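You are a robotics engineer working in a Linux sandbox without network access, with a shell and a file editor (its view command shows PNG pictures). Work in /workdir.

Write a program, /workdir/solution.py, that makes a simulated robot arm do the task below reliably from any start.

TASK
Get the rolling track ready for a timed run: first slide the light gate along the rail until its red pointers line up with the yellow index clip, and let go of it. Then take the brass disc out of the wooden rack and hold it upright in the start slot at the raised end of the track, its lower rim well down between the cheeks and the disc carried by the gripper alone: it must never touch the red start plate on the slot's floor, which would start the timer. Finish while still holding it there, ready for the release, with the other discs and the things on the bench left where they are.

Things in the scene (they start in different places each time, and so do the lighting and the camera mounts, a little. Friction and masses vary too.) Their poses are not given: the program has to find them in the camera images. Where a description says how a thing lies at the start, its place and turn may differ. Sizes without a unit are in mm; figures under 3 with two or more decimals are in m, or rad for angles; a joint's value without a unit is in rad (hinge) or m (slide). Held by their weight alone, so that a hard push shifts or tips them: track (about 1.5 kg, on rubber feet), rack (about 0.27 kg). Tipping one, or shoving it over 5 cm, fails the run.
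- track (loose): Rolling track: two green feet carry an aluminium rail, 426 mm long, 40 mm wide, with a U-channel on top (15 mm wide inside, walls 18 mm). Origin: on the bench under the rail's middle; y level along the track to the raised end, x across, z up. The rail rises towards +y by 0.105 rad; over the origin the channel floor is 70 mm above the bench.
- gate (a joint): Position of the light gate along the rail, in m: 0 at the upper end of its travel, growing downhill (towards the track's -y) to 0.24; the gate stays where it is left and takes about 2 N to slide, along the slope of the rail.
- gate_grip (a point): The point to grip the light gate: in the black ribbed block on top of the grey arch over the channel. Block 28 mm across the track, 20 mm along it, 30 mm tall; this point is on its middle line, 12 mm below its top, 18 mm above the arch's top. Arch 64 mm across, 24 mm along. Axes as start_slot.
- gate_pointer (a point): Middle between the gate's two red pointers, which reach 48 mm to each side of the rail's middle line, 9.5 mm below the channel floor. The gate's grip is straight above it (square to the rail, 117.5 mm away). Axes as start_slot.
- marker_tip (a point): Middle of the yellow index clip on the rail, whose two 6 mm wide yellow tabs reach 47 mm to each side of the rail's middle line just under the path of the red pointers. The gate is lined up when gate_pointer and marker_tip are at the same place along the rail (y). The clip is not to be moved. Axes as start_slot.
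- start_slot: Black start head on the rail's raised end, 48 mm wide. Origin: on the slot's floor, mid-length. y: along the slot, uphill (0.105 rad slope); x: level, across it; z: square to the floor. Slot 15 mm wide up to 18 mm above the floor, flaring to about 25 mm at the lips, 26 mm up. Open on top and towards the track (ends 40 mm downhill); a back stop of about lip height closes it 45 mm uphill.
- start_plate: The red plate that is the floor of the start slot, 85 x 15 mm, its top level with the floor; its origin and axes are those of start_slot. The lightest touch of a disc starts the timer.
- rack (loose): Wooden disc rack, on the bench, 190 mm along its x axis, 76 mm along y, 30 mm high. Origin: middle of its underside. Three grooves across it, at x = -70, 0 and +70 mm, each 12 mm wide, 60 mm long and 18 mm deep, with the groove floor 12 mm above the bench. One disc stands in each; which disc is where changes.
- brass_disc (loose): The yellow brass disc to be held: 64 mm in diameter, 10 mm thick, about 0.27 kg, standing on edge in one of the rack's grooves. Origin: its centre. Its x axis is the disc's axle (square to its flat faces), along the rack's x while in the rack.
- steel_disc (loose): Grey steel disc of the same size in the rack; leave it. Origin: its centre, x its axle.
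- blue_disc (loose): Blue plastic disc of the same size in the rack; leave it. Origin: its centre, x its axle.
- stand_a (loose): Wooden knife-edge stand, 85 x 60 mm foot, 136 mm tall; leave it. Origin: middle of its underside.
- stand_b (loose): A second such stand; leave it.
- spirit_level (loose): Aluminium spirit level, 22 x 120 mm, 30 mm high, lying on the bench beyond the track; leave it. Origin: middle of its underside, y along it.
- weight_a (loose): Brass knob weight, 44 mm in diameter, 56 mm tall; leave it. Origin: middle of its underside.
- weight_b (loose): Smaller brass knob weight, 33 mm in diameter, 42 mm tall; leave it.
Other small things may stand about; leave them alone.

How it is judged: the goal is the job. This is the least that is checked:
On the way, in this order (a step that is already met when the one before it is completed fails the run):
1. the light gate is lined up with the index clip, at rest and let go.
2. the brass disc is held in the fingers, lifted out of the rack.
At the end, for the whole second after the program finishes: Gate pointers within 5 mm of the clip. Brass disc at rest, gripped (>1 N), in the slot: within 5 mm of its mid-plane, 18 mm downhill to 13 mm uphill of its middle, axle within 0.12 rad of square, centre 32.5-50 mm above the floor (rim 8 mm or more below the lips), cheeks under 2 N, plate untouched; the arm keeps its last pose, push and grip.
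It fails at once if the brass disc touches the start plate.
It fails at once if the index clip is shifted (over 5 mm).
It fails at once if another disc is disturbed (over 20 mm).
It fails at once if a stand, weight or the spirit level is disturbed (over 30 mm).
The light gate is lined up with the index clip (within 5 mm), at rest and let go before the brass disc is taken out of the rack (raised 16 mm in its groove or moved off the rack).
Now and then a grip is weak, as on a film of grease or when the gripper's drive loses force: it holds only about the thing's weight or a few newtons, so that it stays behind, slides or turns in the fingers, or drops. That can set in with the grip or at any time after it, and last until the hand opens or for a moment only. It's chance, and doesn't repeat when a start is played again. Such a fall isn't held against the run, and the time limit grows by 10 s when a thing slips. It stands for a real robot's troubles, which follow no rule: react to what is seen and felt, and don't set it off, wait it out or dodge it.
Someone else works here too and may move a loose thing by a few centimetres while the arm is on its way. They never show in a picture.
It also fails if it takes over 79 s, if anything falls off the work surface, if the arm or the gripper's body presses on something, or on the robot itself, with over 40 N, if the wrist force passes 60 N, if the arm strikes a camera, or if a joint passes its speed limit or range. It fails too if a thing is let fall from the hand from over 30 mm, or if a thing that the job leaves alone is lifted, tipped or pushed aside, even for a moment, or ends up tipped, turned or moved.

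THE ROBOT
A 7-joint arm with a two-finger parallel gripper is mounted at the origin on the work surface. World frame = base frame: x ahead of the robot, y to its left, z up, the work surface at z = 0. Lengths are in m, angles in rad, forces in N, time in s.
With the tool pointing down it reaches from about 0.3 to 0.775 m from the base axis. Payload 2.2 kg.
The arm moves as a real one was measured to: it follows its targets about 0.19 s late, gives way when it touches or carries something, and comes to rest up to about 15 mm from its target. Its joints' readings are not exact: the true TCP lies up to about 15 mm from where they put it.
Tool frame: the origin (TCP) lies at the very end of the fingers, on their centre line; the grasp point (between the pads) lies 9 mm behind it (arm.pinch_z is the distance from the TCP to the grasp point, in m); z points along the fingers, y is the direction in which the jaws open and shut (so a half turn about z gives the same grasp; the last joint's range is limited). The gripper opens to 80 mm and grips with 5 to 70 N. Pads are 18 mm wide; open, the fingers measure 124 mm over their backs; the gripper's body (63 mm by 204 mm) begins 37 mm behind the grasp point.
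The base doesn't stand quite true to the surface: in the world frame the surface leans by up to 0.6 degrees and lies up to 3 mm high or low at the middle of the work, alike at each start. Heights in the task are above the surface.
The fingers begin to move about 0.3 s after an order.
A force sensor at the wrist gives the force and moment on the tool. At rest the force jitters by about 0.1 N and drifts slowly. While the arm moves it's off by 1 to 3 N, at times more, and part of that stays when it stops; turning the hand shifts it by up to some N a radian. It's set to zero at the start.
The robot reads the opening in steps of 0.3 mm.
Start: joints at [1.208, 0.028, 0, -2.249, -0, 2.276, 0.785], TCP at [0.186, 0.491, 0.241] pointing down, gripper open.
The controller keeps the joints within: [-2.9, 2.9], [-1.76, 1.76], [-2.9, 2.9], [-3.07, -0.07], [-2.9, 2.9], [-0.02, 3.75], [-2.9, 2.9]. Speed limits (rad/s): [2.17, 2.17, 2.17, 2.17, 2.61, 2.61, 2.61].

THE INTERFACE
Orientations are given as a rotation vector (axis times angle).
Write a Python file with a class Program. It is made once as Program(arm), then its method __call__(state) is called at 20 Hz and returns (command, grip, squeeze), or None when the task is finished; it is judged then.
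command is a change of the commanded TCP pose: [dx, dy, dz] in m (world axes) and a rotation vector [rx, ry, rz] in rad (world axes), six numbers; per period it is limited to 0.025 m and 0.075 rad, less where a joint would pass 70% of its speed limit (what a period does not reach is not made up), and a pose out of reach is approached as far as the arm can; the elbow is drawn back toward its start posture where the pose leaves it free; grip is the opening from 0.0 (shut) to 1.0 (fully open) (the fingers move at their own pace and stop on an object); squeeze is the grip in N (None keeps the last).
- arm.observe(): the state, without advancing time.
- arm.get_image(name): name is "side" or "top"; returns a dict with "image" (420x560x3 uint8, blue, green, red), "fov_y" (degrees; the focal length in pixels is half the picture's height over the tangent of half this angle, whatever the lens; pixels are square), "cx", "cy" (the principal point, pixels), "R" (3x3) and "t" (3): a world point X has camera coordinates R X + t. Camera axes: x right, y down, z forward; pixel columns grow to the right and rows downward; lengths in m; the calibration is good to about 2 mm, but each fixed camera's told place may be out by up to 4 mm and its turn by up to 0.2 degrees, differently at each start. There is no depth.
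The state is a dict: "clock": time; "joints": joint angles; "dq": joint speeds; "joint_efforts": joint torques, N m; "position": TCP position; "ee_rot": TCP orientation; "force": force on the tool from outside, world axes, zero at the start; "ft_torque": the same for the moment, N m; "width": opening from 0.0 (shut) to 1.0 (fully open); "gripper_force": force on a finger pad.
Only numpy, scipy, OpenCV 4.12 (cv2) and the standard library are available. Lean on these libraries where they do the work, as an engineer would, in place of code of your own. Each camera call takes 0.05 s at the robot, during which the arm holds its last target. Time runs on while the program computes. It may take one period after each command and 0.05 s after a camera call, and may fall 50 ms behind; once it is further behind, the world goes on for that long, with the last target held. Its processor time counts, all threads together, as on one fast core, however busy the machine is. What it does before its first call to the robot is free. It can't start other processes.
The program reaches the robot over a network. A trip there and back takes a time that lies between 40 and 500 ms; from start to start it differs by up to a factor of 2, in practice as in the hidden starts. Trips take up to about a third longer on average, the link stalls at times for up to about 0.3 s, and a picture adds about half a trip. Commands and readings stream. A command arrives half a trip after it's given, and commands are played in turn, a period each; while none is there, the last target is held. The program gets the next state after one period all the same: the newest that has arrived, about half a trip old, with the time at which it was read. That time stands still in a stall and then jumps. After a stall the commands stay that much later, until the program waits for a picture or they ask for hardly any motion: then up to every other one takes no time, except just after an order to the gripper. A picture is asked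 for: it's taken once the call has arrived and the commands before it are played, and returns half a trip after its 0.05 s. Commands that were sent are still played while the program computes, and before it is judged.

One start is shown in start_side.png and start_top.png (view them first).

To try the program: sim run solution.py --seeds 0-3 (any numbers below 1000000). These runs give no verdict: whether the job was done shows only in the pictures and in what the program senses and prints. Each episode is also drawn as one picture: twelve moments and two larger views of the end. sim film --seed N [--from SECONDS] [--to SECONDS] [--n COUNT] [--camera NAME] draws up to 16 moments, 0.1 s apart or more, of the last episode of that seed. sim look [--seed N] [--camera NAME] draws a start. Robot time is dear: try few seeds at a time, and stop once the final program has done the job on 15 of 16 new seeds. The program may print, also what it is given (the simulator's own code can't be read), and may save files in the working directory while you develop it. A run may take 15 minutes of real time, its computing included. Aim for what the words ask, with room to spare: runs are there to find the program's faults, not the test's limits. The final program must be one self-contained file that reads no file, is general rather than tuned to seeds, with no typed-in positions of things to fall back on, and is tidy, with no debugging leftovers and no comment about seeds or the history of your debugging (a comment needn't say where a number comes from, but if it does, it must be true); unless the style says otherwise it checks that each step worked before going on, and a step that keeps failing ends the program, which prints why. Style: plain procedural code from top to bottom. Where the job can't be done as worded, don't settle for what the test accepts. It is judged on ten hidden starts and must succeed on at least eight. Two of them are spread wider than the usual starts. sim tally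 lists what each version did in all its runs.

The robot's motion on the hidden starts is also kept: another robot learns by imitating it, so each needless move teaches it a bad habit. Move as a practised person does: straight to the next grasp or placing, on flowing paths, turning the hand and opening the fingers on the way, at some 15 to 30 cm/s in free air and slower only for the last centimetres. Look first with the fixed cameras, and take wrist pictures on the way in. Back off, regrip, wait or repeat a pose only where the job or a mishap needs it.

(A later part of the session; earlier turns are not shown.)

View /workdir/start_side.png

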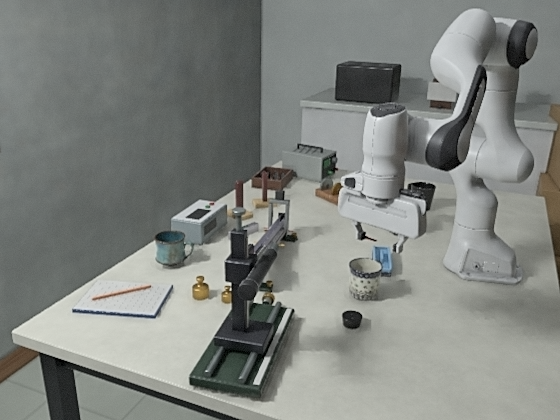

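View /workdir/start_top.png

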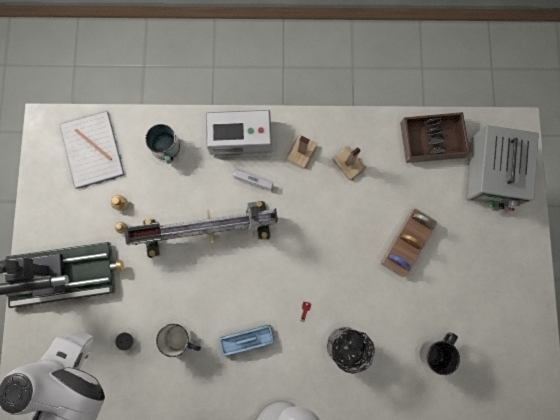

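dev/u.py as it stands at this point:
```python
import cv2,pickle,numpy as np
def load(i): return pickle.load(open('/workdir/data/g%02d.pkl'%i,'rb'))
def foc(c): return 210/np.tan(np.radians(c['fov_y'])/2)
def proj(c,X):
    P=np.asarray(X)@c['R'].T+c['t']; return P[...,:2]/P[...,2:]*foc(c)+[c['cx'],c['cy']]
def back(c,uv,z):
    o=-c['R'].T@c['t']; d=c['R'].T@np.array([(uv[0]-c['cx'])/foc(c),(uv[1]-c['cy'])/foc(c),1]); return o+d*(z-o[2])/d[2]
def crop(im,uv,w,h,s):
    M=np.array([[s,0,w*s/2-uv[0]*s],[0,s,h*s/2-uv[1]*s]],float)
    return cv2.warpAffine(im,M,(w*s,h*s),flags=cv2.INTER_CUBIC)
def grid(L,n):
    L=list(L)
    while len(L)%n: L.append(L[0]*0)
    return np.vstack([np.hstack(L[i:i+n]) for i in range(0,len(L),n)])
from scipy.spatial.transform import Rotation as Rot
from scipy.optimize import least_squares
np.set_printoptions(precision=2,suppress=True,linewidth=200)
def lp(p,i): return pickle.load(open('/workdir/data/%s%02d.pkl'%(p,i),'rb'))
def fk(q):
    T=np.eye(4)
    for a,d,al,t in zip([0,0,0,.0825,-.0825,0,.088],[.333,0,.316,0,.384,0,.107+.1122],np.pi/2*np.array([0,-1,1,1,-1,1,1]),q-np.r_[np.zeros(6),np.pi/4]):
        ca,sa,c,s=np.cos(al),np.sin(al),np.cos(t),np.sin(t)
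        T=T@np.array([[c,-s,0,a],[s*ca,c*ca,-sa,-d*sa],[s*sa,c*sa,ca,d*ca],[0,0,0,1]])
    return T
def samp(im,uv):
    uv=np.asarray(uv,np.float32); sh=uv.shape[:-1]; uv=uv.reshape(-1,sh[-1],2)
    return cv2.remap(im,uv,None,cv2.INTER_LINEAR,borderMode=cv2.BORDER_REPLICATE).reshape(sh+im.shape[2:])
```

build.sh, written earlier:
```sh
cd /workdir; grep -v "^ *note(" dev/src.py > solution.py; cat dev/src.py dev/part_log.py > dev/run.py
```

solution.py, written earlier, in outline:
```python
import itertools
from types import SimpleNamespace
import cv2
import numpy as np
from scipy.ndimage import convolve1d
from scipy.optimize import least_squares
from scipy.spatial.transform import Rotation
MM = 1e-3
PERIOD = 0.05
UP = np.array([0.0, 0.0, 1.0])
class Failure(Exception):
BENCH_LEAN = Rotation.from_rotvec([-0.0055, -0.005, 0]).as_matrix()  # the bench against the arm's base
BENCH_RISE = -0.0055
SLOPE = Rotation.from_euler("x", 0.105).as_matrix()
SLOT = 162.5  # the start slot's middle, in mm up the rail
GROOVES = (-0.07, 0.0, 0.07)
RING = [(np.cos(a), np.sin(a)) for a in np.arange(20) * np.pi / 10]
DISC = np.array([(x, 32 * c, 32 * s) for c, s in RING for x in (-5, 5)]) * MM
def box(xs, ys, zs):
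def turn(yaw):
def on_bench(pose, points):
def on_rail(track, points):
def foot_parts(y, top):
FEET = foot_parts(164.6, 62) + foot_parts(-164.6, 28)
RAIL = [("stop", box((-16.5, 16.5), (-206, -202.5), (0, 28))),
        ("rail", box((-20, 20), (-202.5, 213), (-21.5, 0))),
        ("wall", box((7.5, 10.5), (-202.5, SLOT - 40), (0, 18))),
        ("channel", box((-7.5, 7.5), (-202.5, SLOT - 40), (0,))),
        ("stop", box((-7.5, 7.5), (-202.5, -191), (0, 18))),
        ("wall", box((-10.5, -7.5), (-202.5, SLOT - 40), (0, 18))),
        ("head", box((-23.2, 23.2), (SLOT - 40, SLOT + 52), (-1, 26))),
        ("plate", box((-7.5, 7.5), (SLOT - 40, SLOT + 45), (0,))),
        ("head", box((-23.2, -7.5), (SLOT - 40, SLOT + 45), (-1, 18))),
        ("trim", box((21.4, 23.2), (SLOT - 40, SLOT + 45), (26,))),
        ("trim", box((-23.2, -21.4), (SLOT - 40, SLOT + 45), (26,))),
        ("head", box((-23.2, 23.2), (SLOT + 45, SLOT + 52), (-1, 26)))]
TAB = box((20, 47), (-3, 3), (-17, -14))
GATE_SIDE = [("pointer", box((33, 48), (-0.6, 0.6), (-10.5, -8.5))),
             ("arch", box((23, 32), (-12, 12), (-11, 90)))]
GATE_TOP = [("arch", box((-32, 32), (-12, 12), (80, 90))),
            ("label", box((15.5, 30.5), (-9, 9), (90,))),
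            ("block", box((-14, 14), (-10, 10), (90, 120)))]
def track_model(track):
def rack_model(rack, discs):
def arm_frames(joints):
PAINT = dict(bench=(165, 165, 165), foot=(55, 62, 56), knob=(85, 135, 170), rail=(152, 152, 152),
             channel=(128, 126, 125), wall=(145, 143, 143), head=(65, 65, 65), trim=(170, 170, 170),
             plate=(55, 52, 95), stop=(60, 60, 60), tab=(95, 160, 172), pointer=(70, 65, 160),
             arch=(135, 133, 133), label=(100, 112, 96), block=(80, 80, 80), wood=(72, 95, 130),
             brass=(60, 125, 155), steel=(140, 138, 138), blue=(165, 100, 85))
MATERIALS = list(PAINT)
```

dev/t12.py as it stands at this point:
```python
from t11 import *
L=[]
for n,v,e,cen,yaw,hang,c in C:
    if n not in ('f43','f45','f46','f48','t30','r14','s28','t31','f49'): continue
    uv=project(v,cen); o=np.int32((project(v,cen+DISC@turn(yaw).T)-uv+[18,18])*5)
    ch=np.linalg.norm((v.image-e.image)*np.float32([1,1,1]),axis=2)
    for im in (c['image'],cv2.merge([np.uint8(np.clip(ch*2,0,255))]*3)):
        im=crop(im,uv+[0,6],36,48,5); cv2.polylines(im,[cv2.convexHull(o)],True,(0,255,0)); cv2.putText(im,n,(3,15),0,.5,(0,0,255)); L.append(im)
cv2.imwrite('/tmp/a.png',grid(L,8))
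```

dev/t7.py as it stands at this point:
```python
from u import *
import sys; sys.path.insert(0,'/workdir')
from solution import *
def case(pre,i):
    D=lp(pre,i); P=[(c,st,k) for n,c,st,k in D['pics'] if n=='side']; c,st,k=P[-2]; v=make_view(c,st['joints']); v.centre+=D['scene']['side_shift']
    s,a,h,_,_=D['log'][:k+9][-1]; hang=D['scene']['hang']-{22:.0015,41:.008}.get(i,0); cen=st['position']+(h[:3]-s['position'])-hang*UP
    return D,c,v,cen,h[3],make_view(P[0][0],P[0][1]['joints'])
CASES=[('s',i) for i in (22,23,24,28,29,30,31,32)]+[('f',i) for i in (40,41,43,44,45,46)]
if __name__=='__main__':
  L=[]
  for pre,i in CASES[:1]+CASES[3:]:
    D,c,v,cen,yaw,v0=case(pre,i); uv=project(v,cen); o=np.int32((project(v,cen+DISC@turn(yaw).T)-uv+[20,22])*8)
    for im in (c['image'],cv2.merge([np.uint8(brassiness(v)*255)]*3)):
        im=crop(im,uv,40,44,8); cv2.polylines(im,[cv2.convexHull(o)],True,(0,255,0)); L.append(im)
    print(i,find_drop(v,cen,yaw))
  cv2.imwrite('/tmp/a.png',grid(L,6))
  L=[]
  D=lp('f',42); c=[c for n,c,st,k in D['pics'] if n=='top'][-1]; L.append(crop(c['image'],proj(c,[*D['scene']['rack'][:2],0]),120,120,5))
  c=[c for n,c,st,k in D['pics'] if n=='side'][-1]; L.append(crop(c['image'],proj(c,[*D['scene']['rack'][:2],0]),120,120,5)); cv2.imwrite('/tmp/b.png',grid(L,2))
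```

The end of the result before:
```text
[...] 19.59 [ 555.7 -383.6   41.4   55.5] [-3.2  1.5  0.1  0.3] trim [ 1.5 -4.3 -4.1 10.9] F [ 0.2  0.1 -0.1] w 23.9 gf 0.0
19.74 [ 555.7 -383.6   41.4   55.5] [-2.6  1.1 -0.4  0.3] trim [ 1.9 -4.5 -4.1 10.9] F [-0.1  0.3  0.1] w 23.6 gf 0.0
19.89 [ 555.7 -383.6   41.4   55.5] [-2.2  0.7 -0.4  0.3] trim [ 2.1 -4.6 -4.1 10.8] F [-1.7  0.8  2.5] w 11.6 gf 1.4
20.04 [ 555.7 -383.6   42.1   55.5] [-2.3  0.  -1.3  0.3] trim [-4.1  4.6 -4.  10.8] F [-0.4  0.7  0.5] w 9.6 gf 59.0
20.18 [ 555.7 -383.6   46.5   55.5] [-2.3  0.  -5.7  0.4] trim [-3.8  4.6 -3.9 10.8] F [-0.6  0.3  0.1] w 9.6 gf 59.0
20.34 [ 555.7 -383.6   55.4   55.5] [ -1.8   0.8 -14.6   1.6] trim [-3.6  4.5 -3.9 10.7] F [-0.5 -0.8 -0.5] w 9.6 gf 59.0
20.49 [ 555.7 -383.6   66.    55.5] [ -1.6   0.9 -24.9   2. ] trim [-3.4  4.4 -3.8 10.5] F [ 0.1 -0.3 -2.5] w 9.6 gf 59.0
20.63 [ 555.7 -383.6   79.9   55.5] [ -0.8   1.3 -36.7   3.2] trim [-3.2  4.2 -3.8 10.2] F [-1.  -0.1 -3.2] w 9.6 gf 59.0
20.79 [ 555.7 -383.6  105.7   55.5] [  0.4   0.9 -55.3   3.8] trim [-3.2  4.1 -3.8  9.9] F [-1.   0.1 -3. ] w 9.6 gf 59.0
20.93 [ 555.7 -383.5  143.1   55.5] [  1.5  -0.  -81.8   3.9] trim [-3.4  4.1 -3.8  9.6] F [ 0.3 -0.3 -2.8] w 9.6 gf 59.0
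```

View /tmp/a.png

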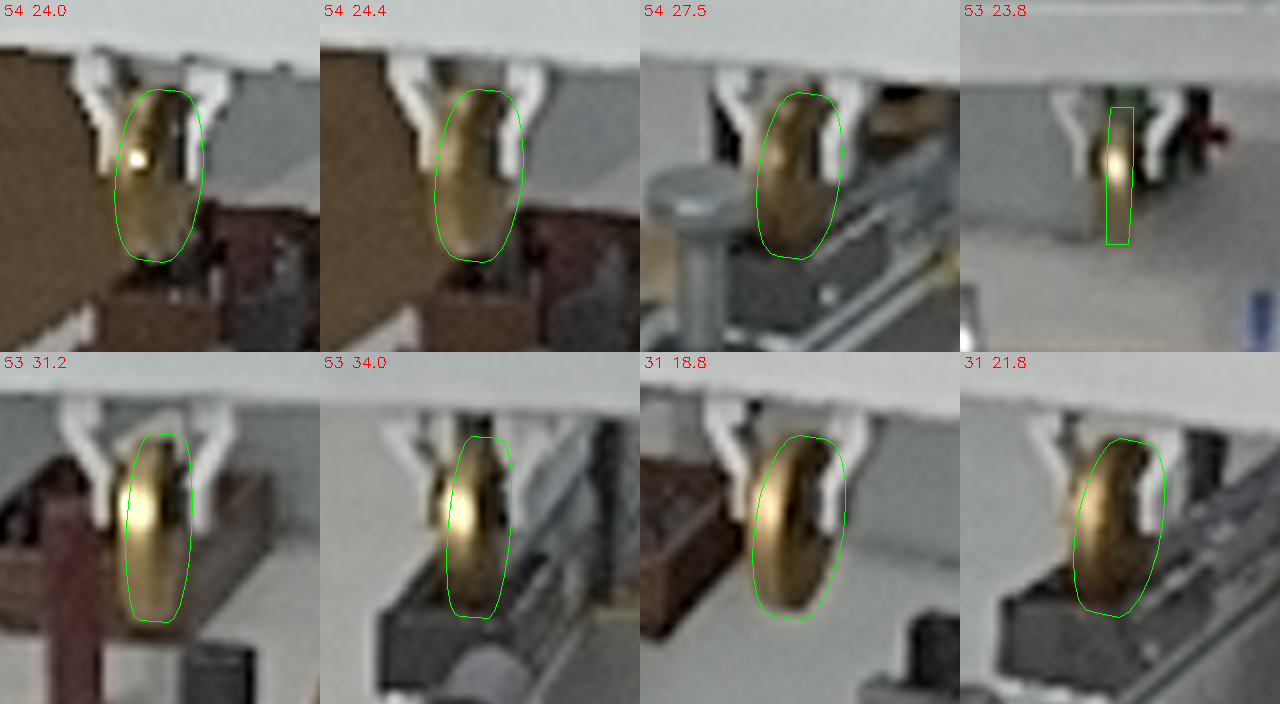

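```bash
cd /workdir && sh dev/build.sh && python3 -c "import solution" && grep -n "note\|seed" solution.py; md5sum solution.py; sim run solution.py --seeds 100-103
```

```text
ccf0761f88b6941ba4d1f920fe600581  solution.py
seed 100: ran (24.53 s, 0.96 s of it while the program computed)
  peaks (forces smoothed over 0.04 s; joint_speed as a share of its limit): {'wrist_N': 4.0, 'joint_speed': 0.51}
  printed:
    Ready: the gate is at the clip and the brass disc is held in the start slot.
seed 101: ran (23.45 s, 1.28 s of it while the program computed)
  peaks (forces smoothed over 0.04 s; joint_speed as a share of its limit): {'wrist_N': 3.65, 'joint_speed': 0.51}
  printed:
    Ready: the gate is at the clip and the brass disc is held in the start slot.
seed 102: ran (23.14 s, 1.04 s of it while the program computed)
  peaks (forces smoothed over 0.04 s; joint_speed as a share of its limit): {'wrist_N': 3.74, 'joint_speed': 0.51}
  printed:
    Ready: the gate is at the clip and the brass disc is held in the start slot.
seed 103: ran (23.07 s, 1.12 s of it while the program computed)
  peaks (forces smoothed over 0.04 s; joint_speed as a share of its limit): {'wrist_N': 3.81, 'joint_speed': 0.45}
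  printed:
    Ready: the gate is at the clip and the brass disc is held in the start slot.
seed 100 drawn, picture: /workdir/pics/film_84_100.png
seed 101 drawn, picture: /workdir/pics/film_84_101.png
seed 102 drawn, picture: /workdir/pics/film_84_102.png
seed 103 drawn, picture: /workdir/pics/film_84_103.png
4 run
```

View /workdir/pics/film_84_100.png

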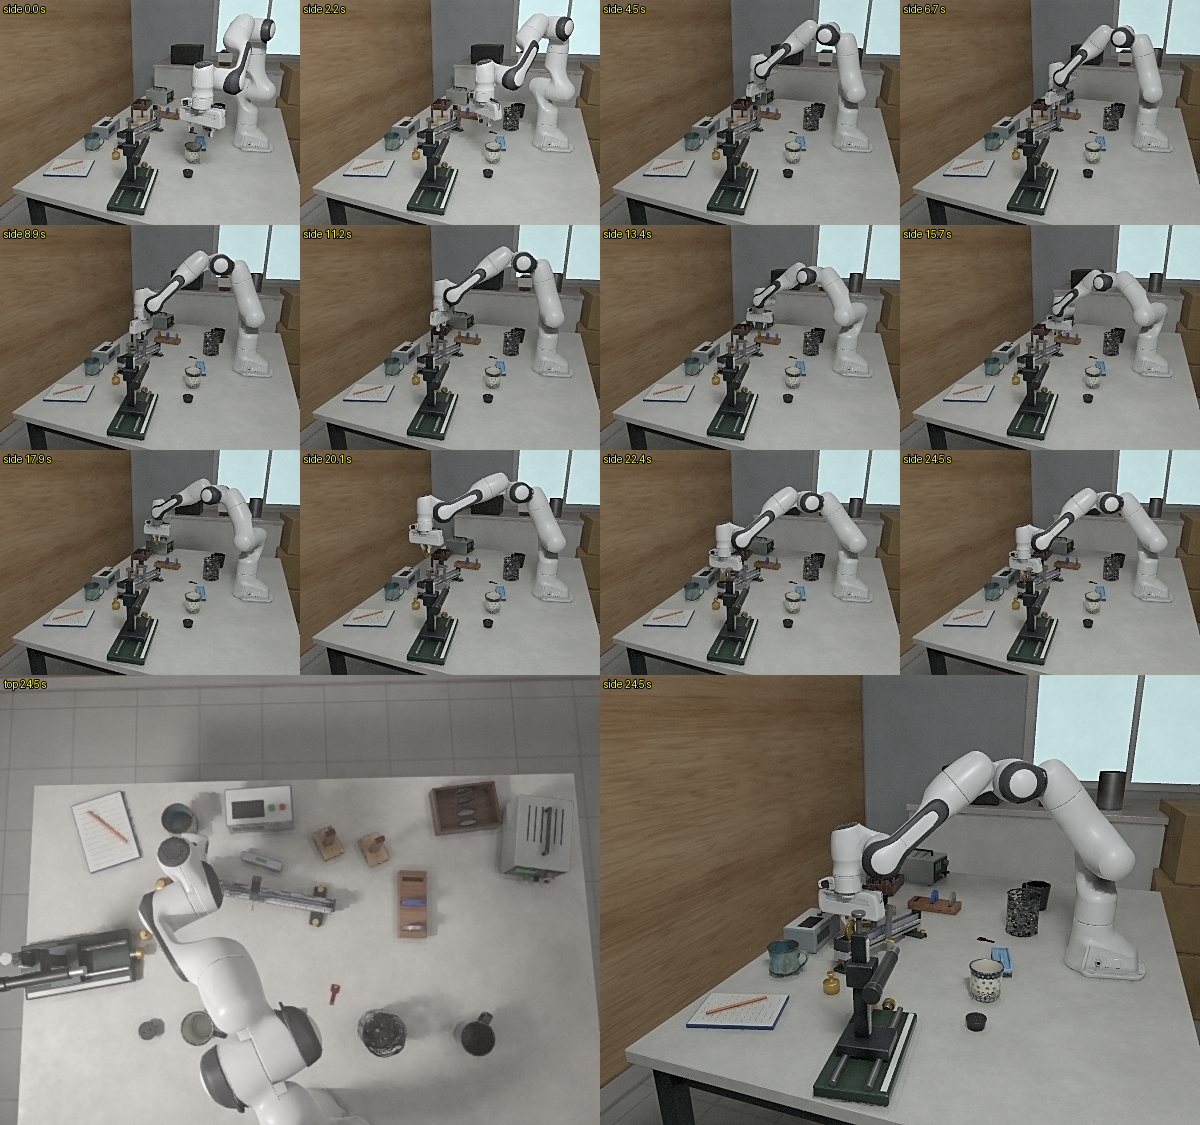

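```bash
cd /workdir && sim run solution.py --seeds 104-109 | grep -v drawn
```

```text
seed 104: ran (23.26 s, 0.68 s of it while the program computed)
  peaks (forces smoothed over 0.04 s; joint_speed as a share of its limit): {'wrist_N': 3.97, 'joint_speed': 0.52}
  printed:
    Ready: the gate is at the clip and the brass disc is held in the start slot.
seed 105: ran (28.67 s, 0.68 s of it while the program computed)
  peaks (forces smoothed over 0.04 s; joint_speed as a share of its limit): {'wrist_N': 4.1, 'joint_speed': 0.51}
  printed:
    Ready: the gate is at the clip and the brass disc is held in the start slot.
seed 106: ran (23.15 s, 0.59 s of it while the program computed)
  peaks (forces smoothed over 0.04 s; joint_speed as a share of its limit): {'wrist_N': 3.98, 'joint_speed': 0.48}
  printed:
    Ready: the gate is at the clip and the brass disc is held in the start slot.
seed 107: ran (24.04 s, 0.63 s of it while the program computed)
  peaks (forces smoothed over 0.04 s; joint_speed as a share of its limit): {'wrist_N': 3.9, 'joint_speed': 0.53}
  printed:
    Ready: the gate is at the clip and the brass disc is held in the start slot.
seed 108: ran (23.57 s, 0.8 s of it while the program computed)
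  peaks (forces smoothed over 0.04 s; joint_speed as a share of its limit): {'wrist_N': 3.79, 'joint_speed': 0.52}
  printed:
    Ready: the gate is at the clip and the brass disc is held in the start slot.
seed 109: ran (24.02 s, 0.84 s of it while the program computed)
  peaks (forces smoothed over 0.04 s; joint_speed as a share of its limit): {'wrist_N': 3.71, 'joint_speed': 0.49}
  printed:
    Ready: the gate is at the clip and the brass disc is held in the start slot.
6 run
```

```bash
cd /workdir && sim run solution.py --seeds 110-115 | grep -v drawn; sim tally | tail -3; sim film --seed 105 --from 13 --to 24 --n 16 --camera side
```

```text
seed 110: ran (26.39 s, 0.7 s of it while the program computed)
  peaks (forces smoothed over 0.04 s; joint_speed as a share of its limit): {'wrist_N': 3.75, 'joint_speed': 0.5}
  printed:
    Ready: the gate is at the clip and the brass disc is held in the start slot.
seed 111: ran (22.94 s, 0.67 s of it while the program computed)
  peaks (forces smoothed over 0.04 s; joint_speed as a share of its limit): {'wrist_N': 3.92, 'joint_speed': 0.51}
  printed:
    Ready: the gate is at the clip and the brass disc is held in the start slot.
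seed 112: ran (23.43 s, 0.55 s of it while the program computed)
  peaks (forces smoothed over 0.04 s; joint_speed as a share of its limit): {'wrist_N': 4.04, 'joint_speed': 0.52}
  printed:
    Ready: the gate is at the clip and the brass disc is held in the start slot.
seed 113: ran (22.14 s, 0.93 s of it while the program computed)
  peaks (forces smoothed over 0.04 s; joint_speed as a share of its limit): {'wrist_N': 3.93, 'joint_speed': 0.51}
  printed:
    Ready: the gate is at the clip and the brass disc is held in the start slot.
seed 114: ran (23.59 s, 0.58 s of it while the program computed)
  peaks (forces smoothed over 0.04 s; joint_speed as a share of its limit): {'wrist_N': 3.87, 'joint_speed': 0.51}
  printed:
    Ready: the gate is at the clip and the brass disc is held in the start slot.
seed 115: ran (22.04 s, 0.88 s of it while the program computed)
  peaks (forces smoothed over 0.04 s; joint_speed as a share of its limit): {'wrist_N': 4.02, 'joint_speed': 0.51}
  printed:
    Ready: the gate is at the clip and the brass disc is held in the start slot.
6 run
version 23, dev/f_late.py: 1 runs, on seeds 53; peak wrist force 6 N, highest fall 0 mm, largest shift of a thing to be left alone 2 mm
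version 24, dev/f_small.py: 1 runs, on seeds 54; peak wrist force 6 N, highest fall 0 mm, largest shift of a thing to be left alone 2 mm
version 25, solution.py as it stands: 16 runs, on seeds 100-115; peak wrist force 4 N, highest fall 0 mm, largest shift of a thing to be left alone 4 mm
picture: /workdir/pics/part_0_105.png
```

View /workdir/pics/part_0_105.png

```bash
cd /workdir && python3 - <<'E'
import cv2,glob,numpy as np,sys
sys.path.insert(0,'dev')
from u import crop,grid
T=[];S=[]
for s in range(100,116):
    im=cv2.imread(sorted(glob.glob('pics/film_*_%d.png'%s))[-1]); t=im[675:,:600]; d=im[675:,600:]
    a=cv2.resize(t[120:340,130:500],None,fx=1.3,fy=1.3,interpolation=cv2.INTER_CUBIC); cv2.putText(a,str(s),(3,15),0,.5,(0,0,255)); T.append(a)
    a=cv2.resize(d[180:330,190:380],None,fx=2.4,fy=2.4,interpolation=cv2.INTER_CUBIC); cv2.putText(a,str(s),(3,15),0,.5,(0,0,255)); S.append(a)
cv2.imwrite('/tmp/a.png',grid(T,4)); cv2.imwrite('/tmp/b.png',grid(S,4))
E
sim film --seed 110 --from 8 --to 22 --n 16 --camera side
```

View /tmp/a.png

View /tmp/b.png

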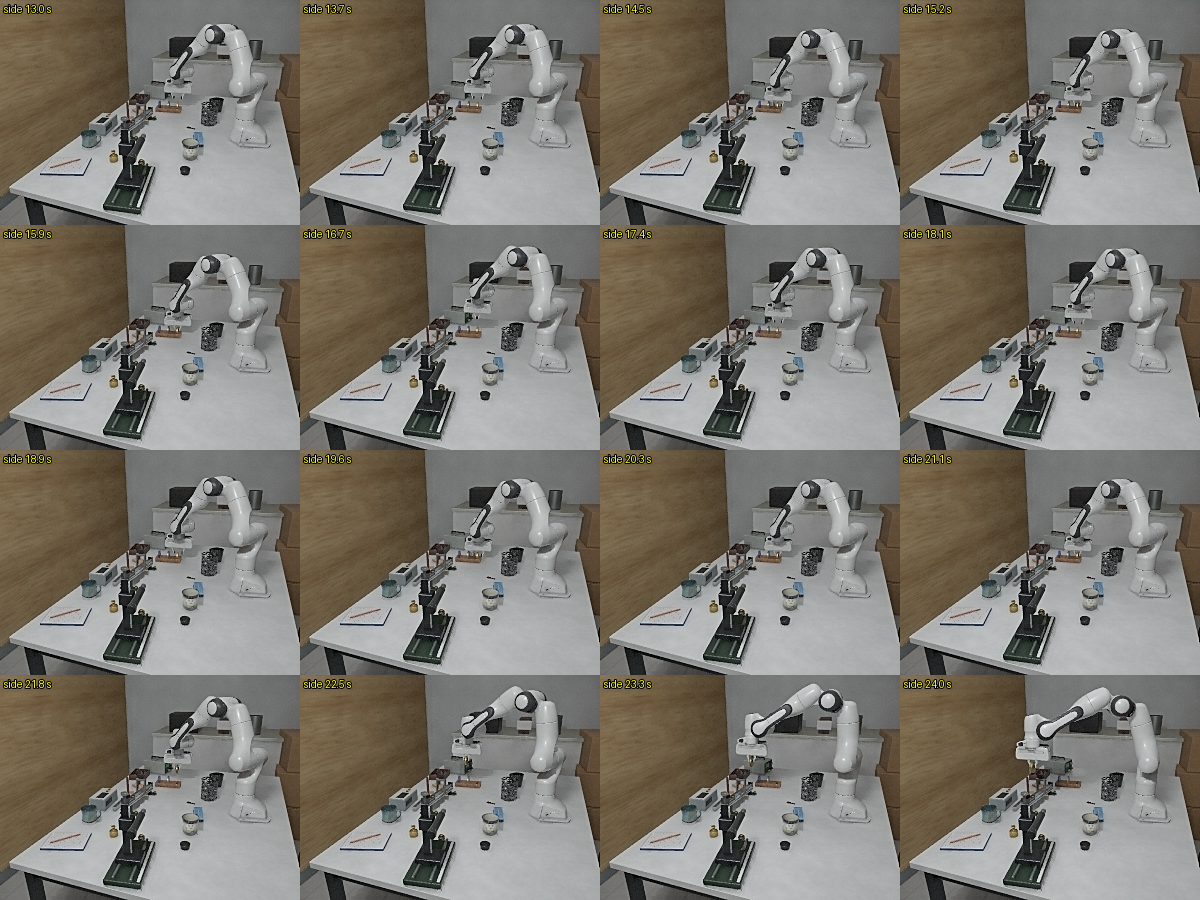

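```text
picture: /workdir/pics/part_1_110.png
```

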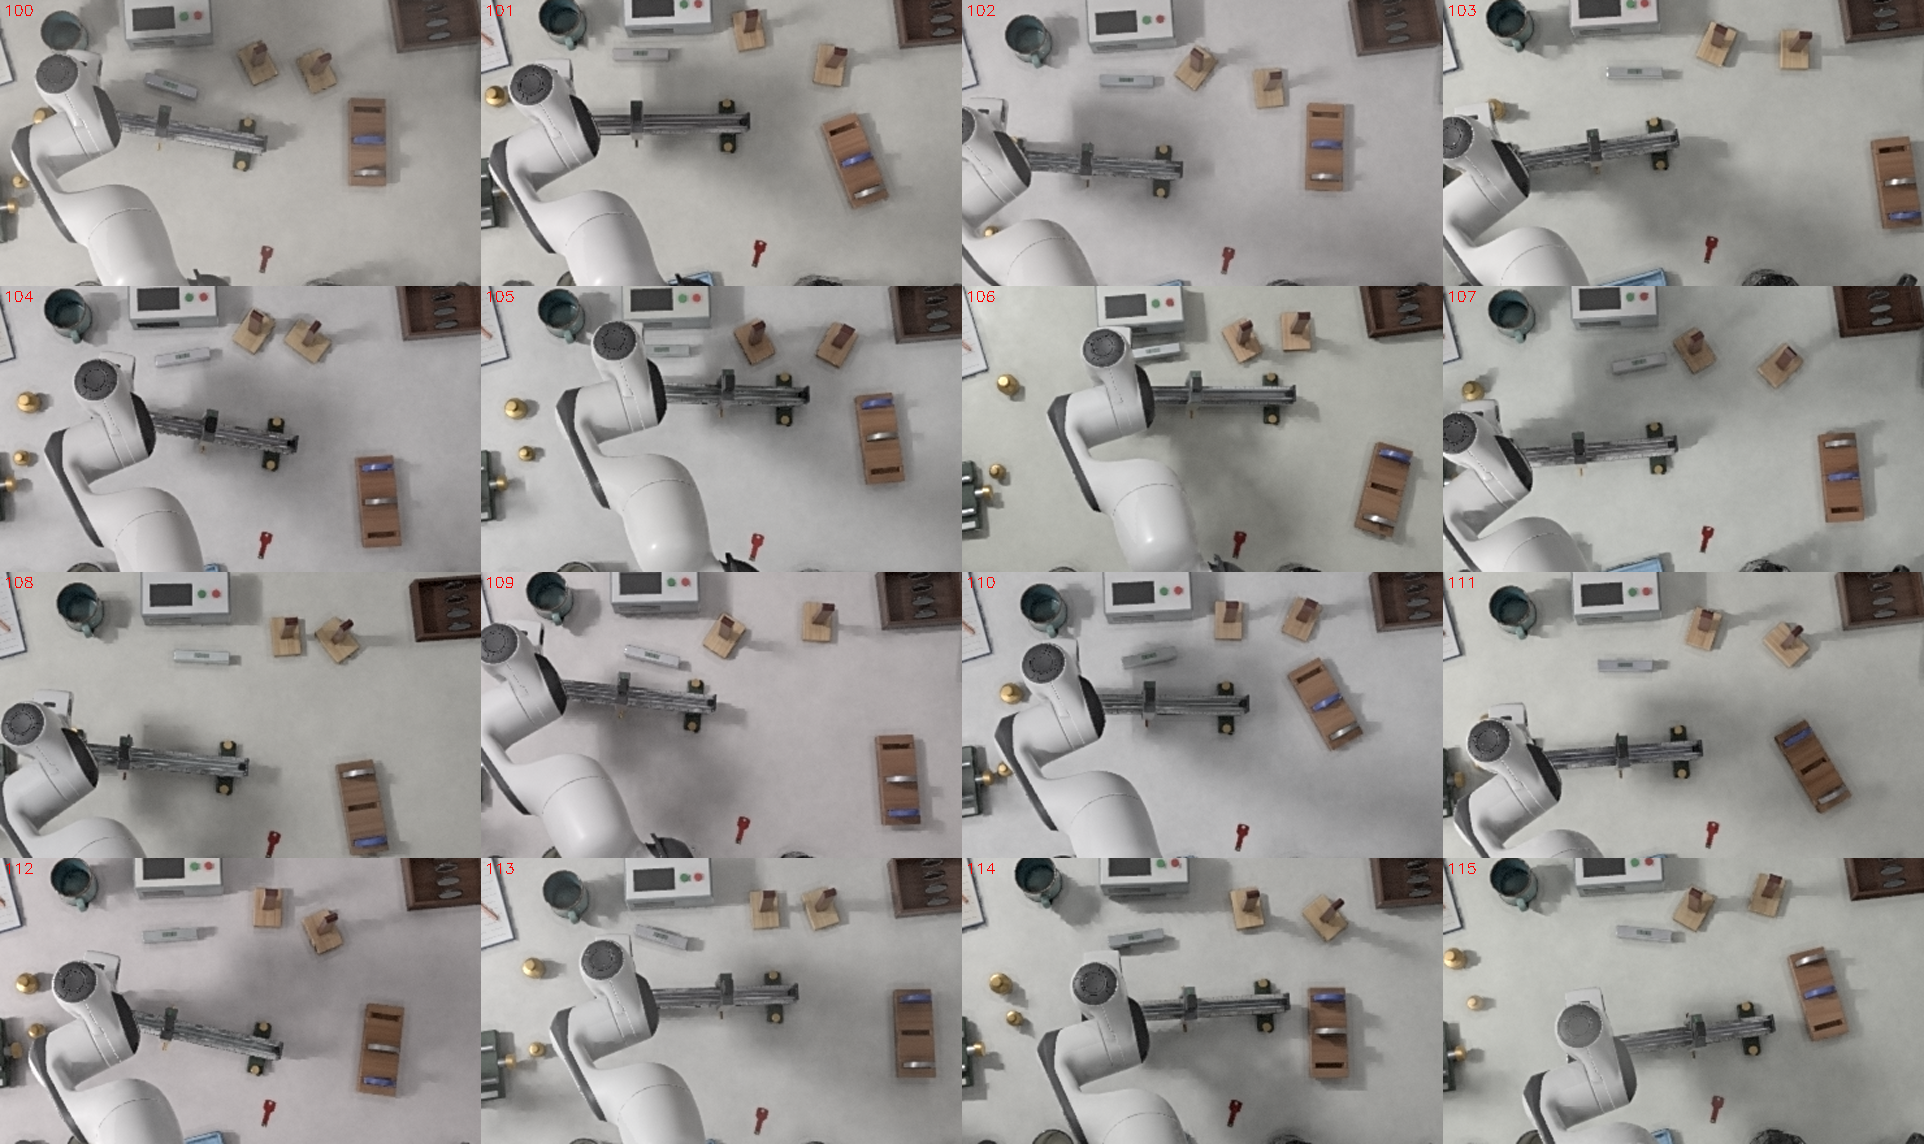

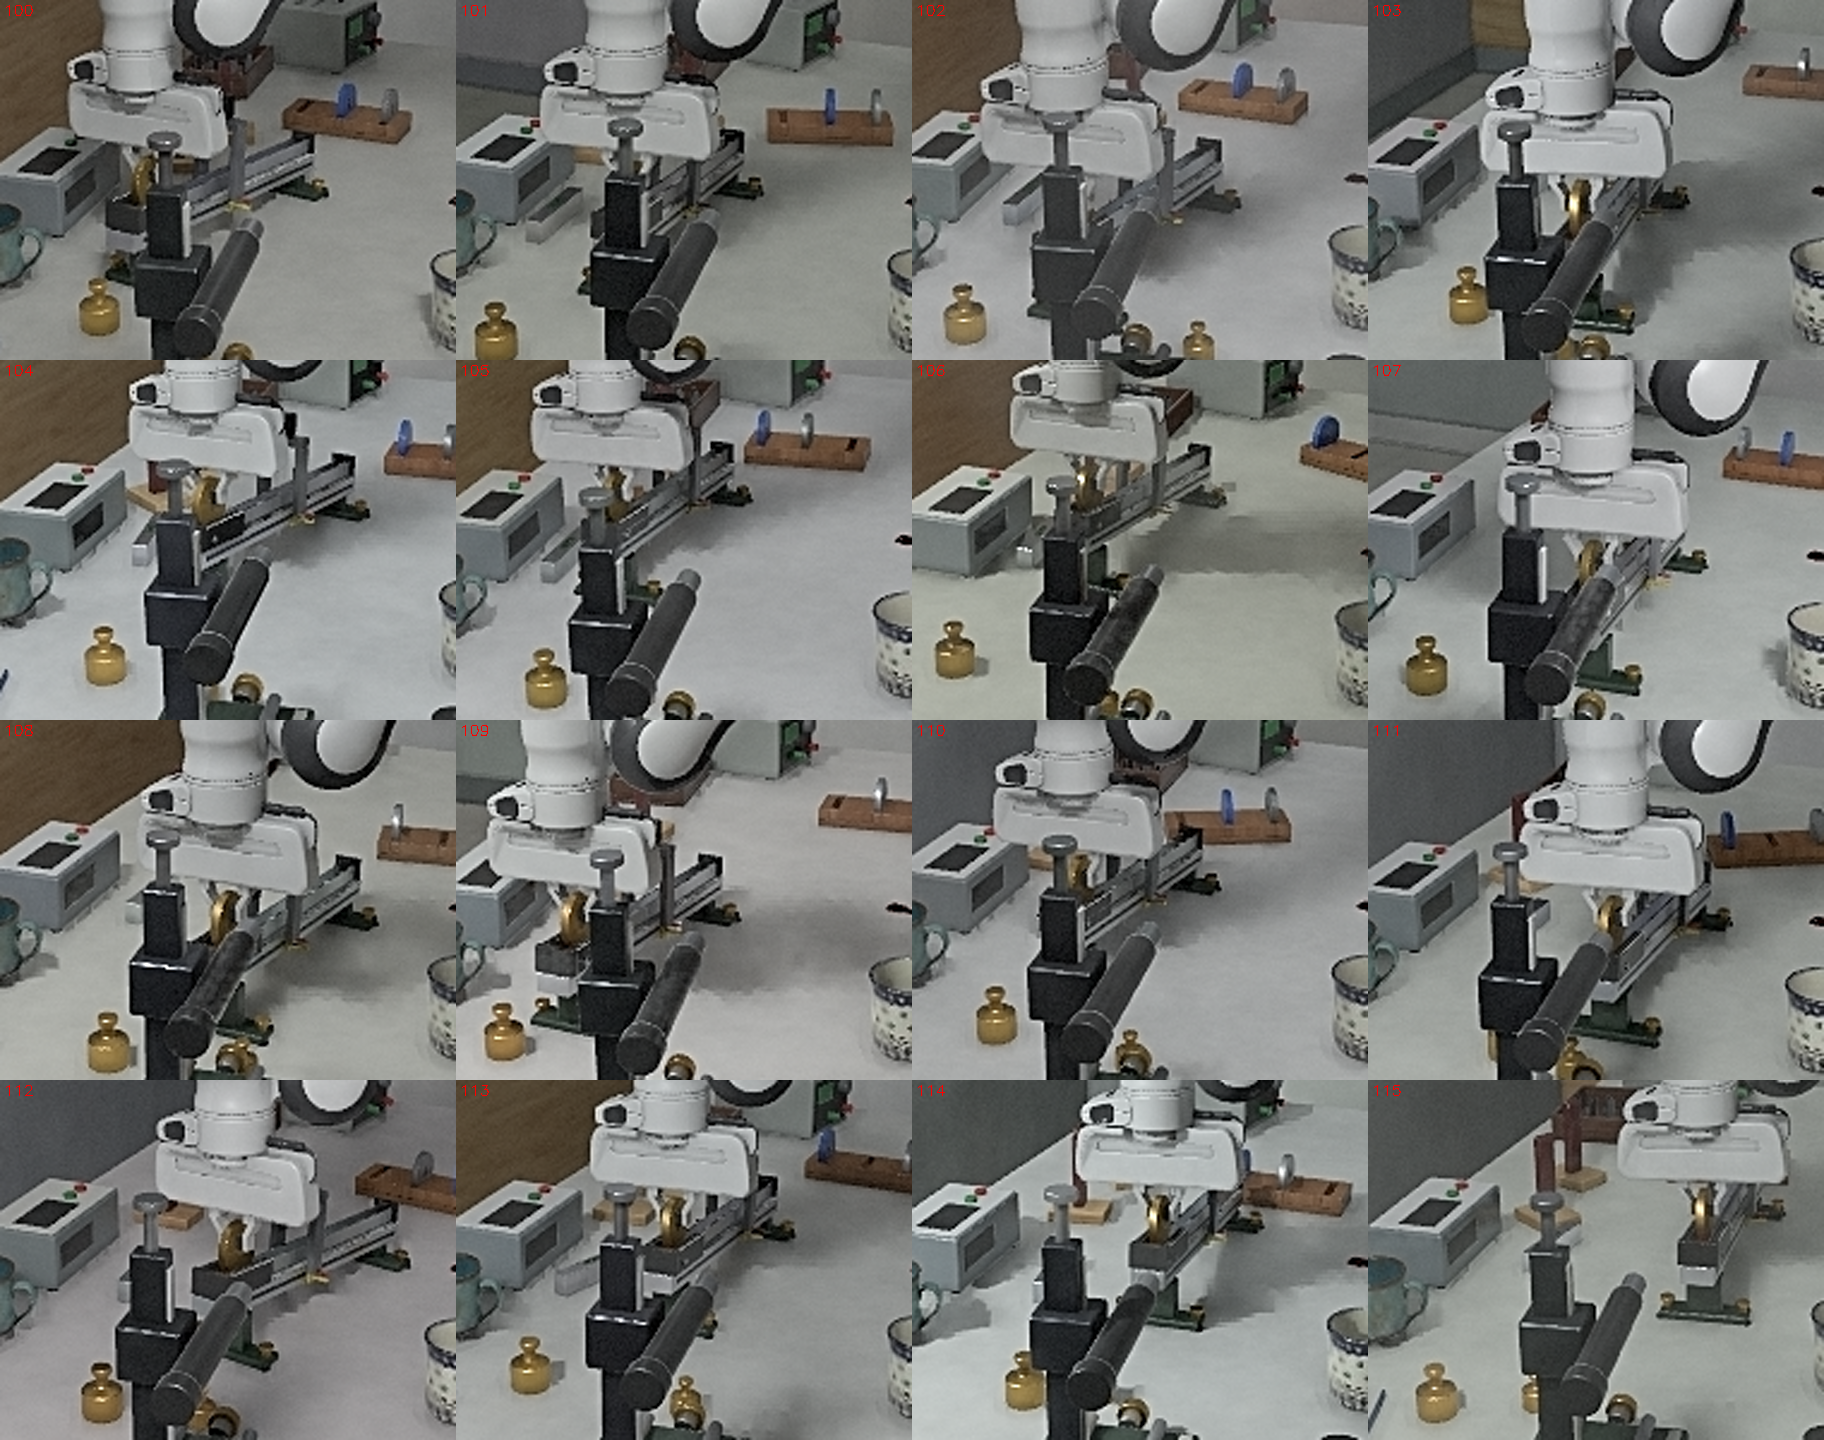

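View /workdir/pics/part_1_110.png

```bash
cd /workdir && md5sum solution.py && python3 - <<'E'
import ast,re
s=open('solution.py').read(); t=ast.parse(s)
names=[n.name for n in t.body if isinstance(n,(ast.FunctionDef,ast.ClassDef))]+[x.id for n in t.body if isinstance(n,ast.Assign) for g in n.targets for x in ast.walk(g) if isinstance(x,ast.Name)]
print('unused',[n for n in names if len(re.findall(r'\b'+n+r'\b',s))<2])
for f in ast.walk(t):
    if isinstance(f,ast.FunctionDef):
        st={x.id for x in ast.walk(f) if isinstance(x,ast.Name) and isinstance(x.ctx,ast.Store)}|{a.arg for a in f.args.args}; ld={x.id for x in ast.walk(f) if isinstance(x,ast.Name) and isinstance(x.ctx,ast.Load)}
        if st-ld-{'_'}: print(f.name,st-ld-{'_'})
E
grep -n "open(\|print(" solution.py
```

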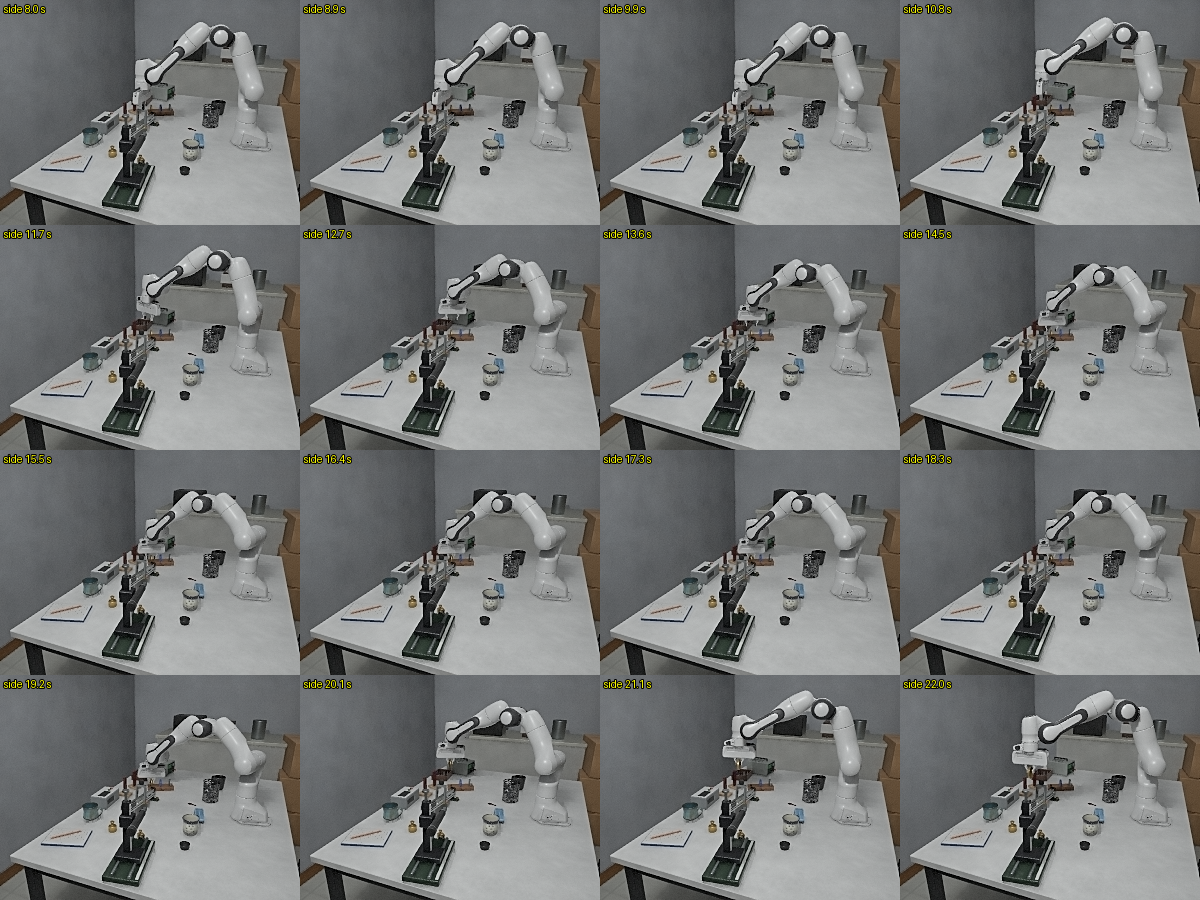

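```text
ccf0761f88b6941ba4d1f920fe600581  solution.py
unused ['Program']
869:            print("Ready: the gate is at the clip and the brass disc is held in the start slot.")
887:            print("Stopped:", why)
```

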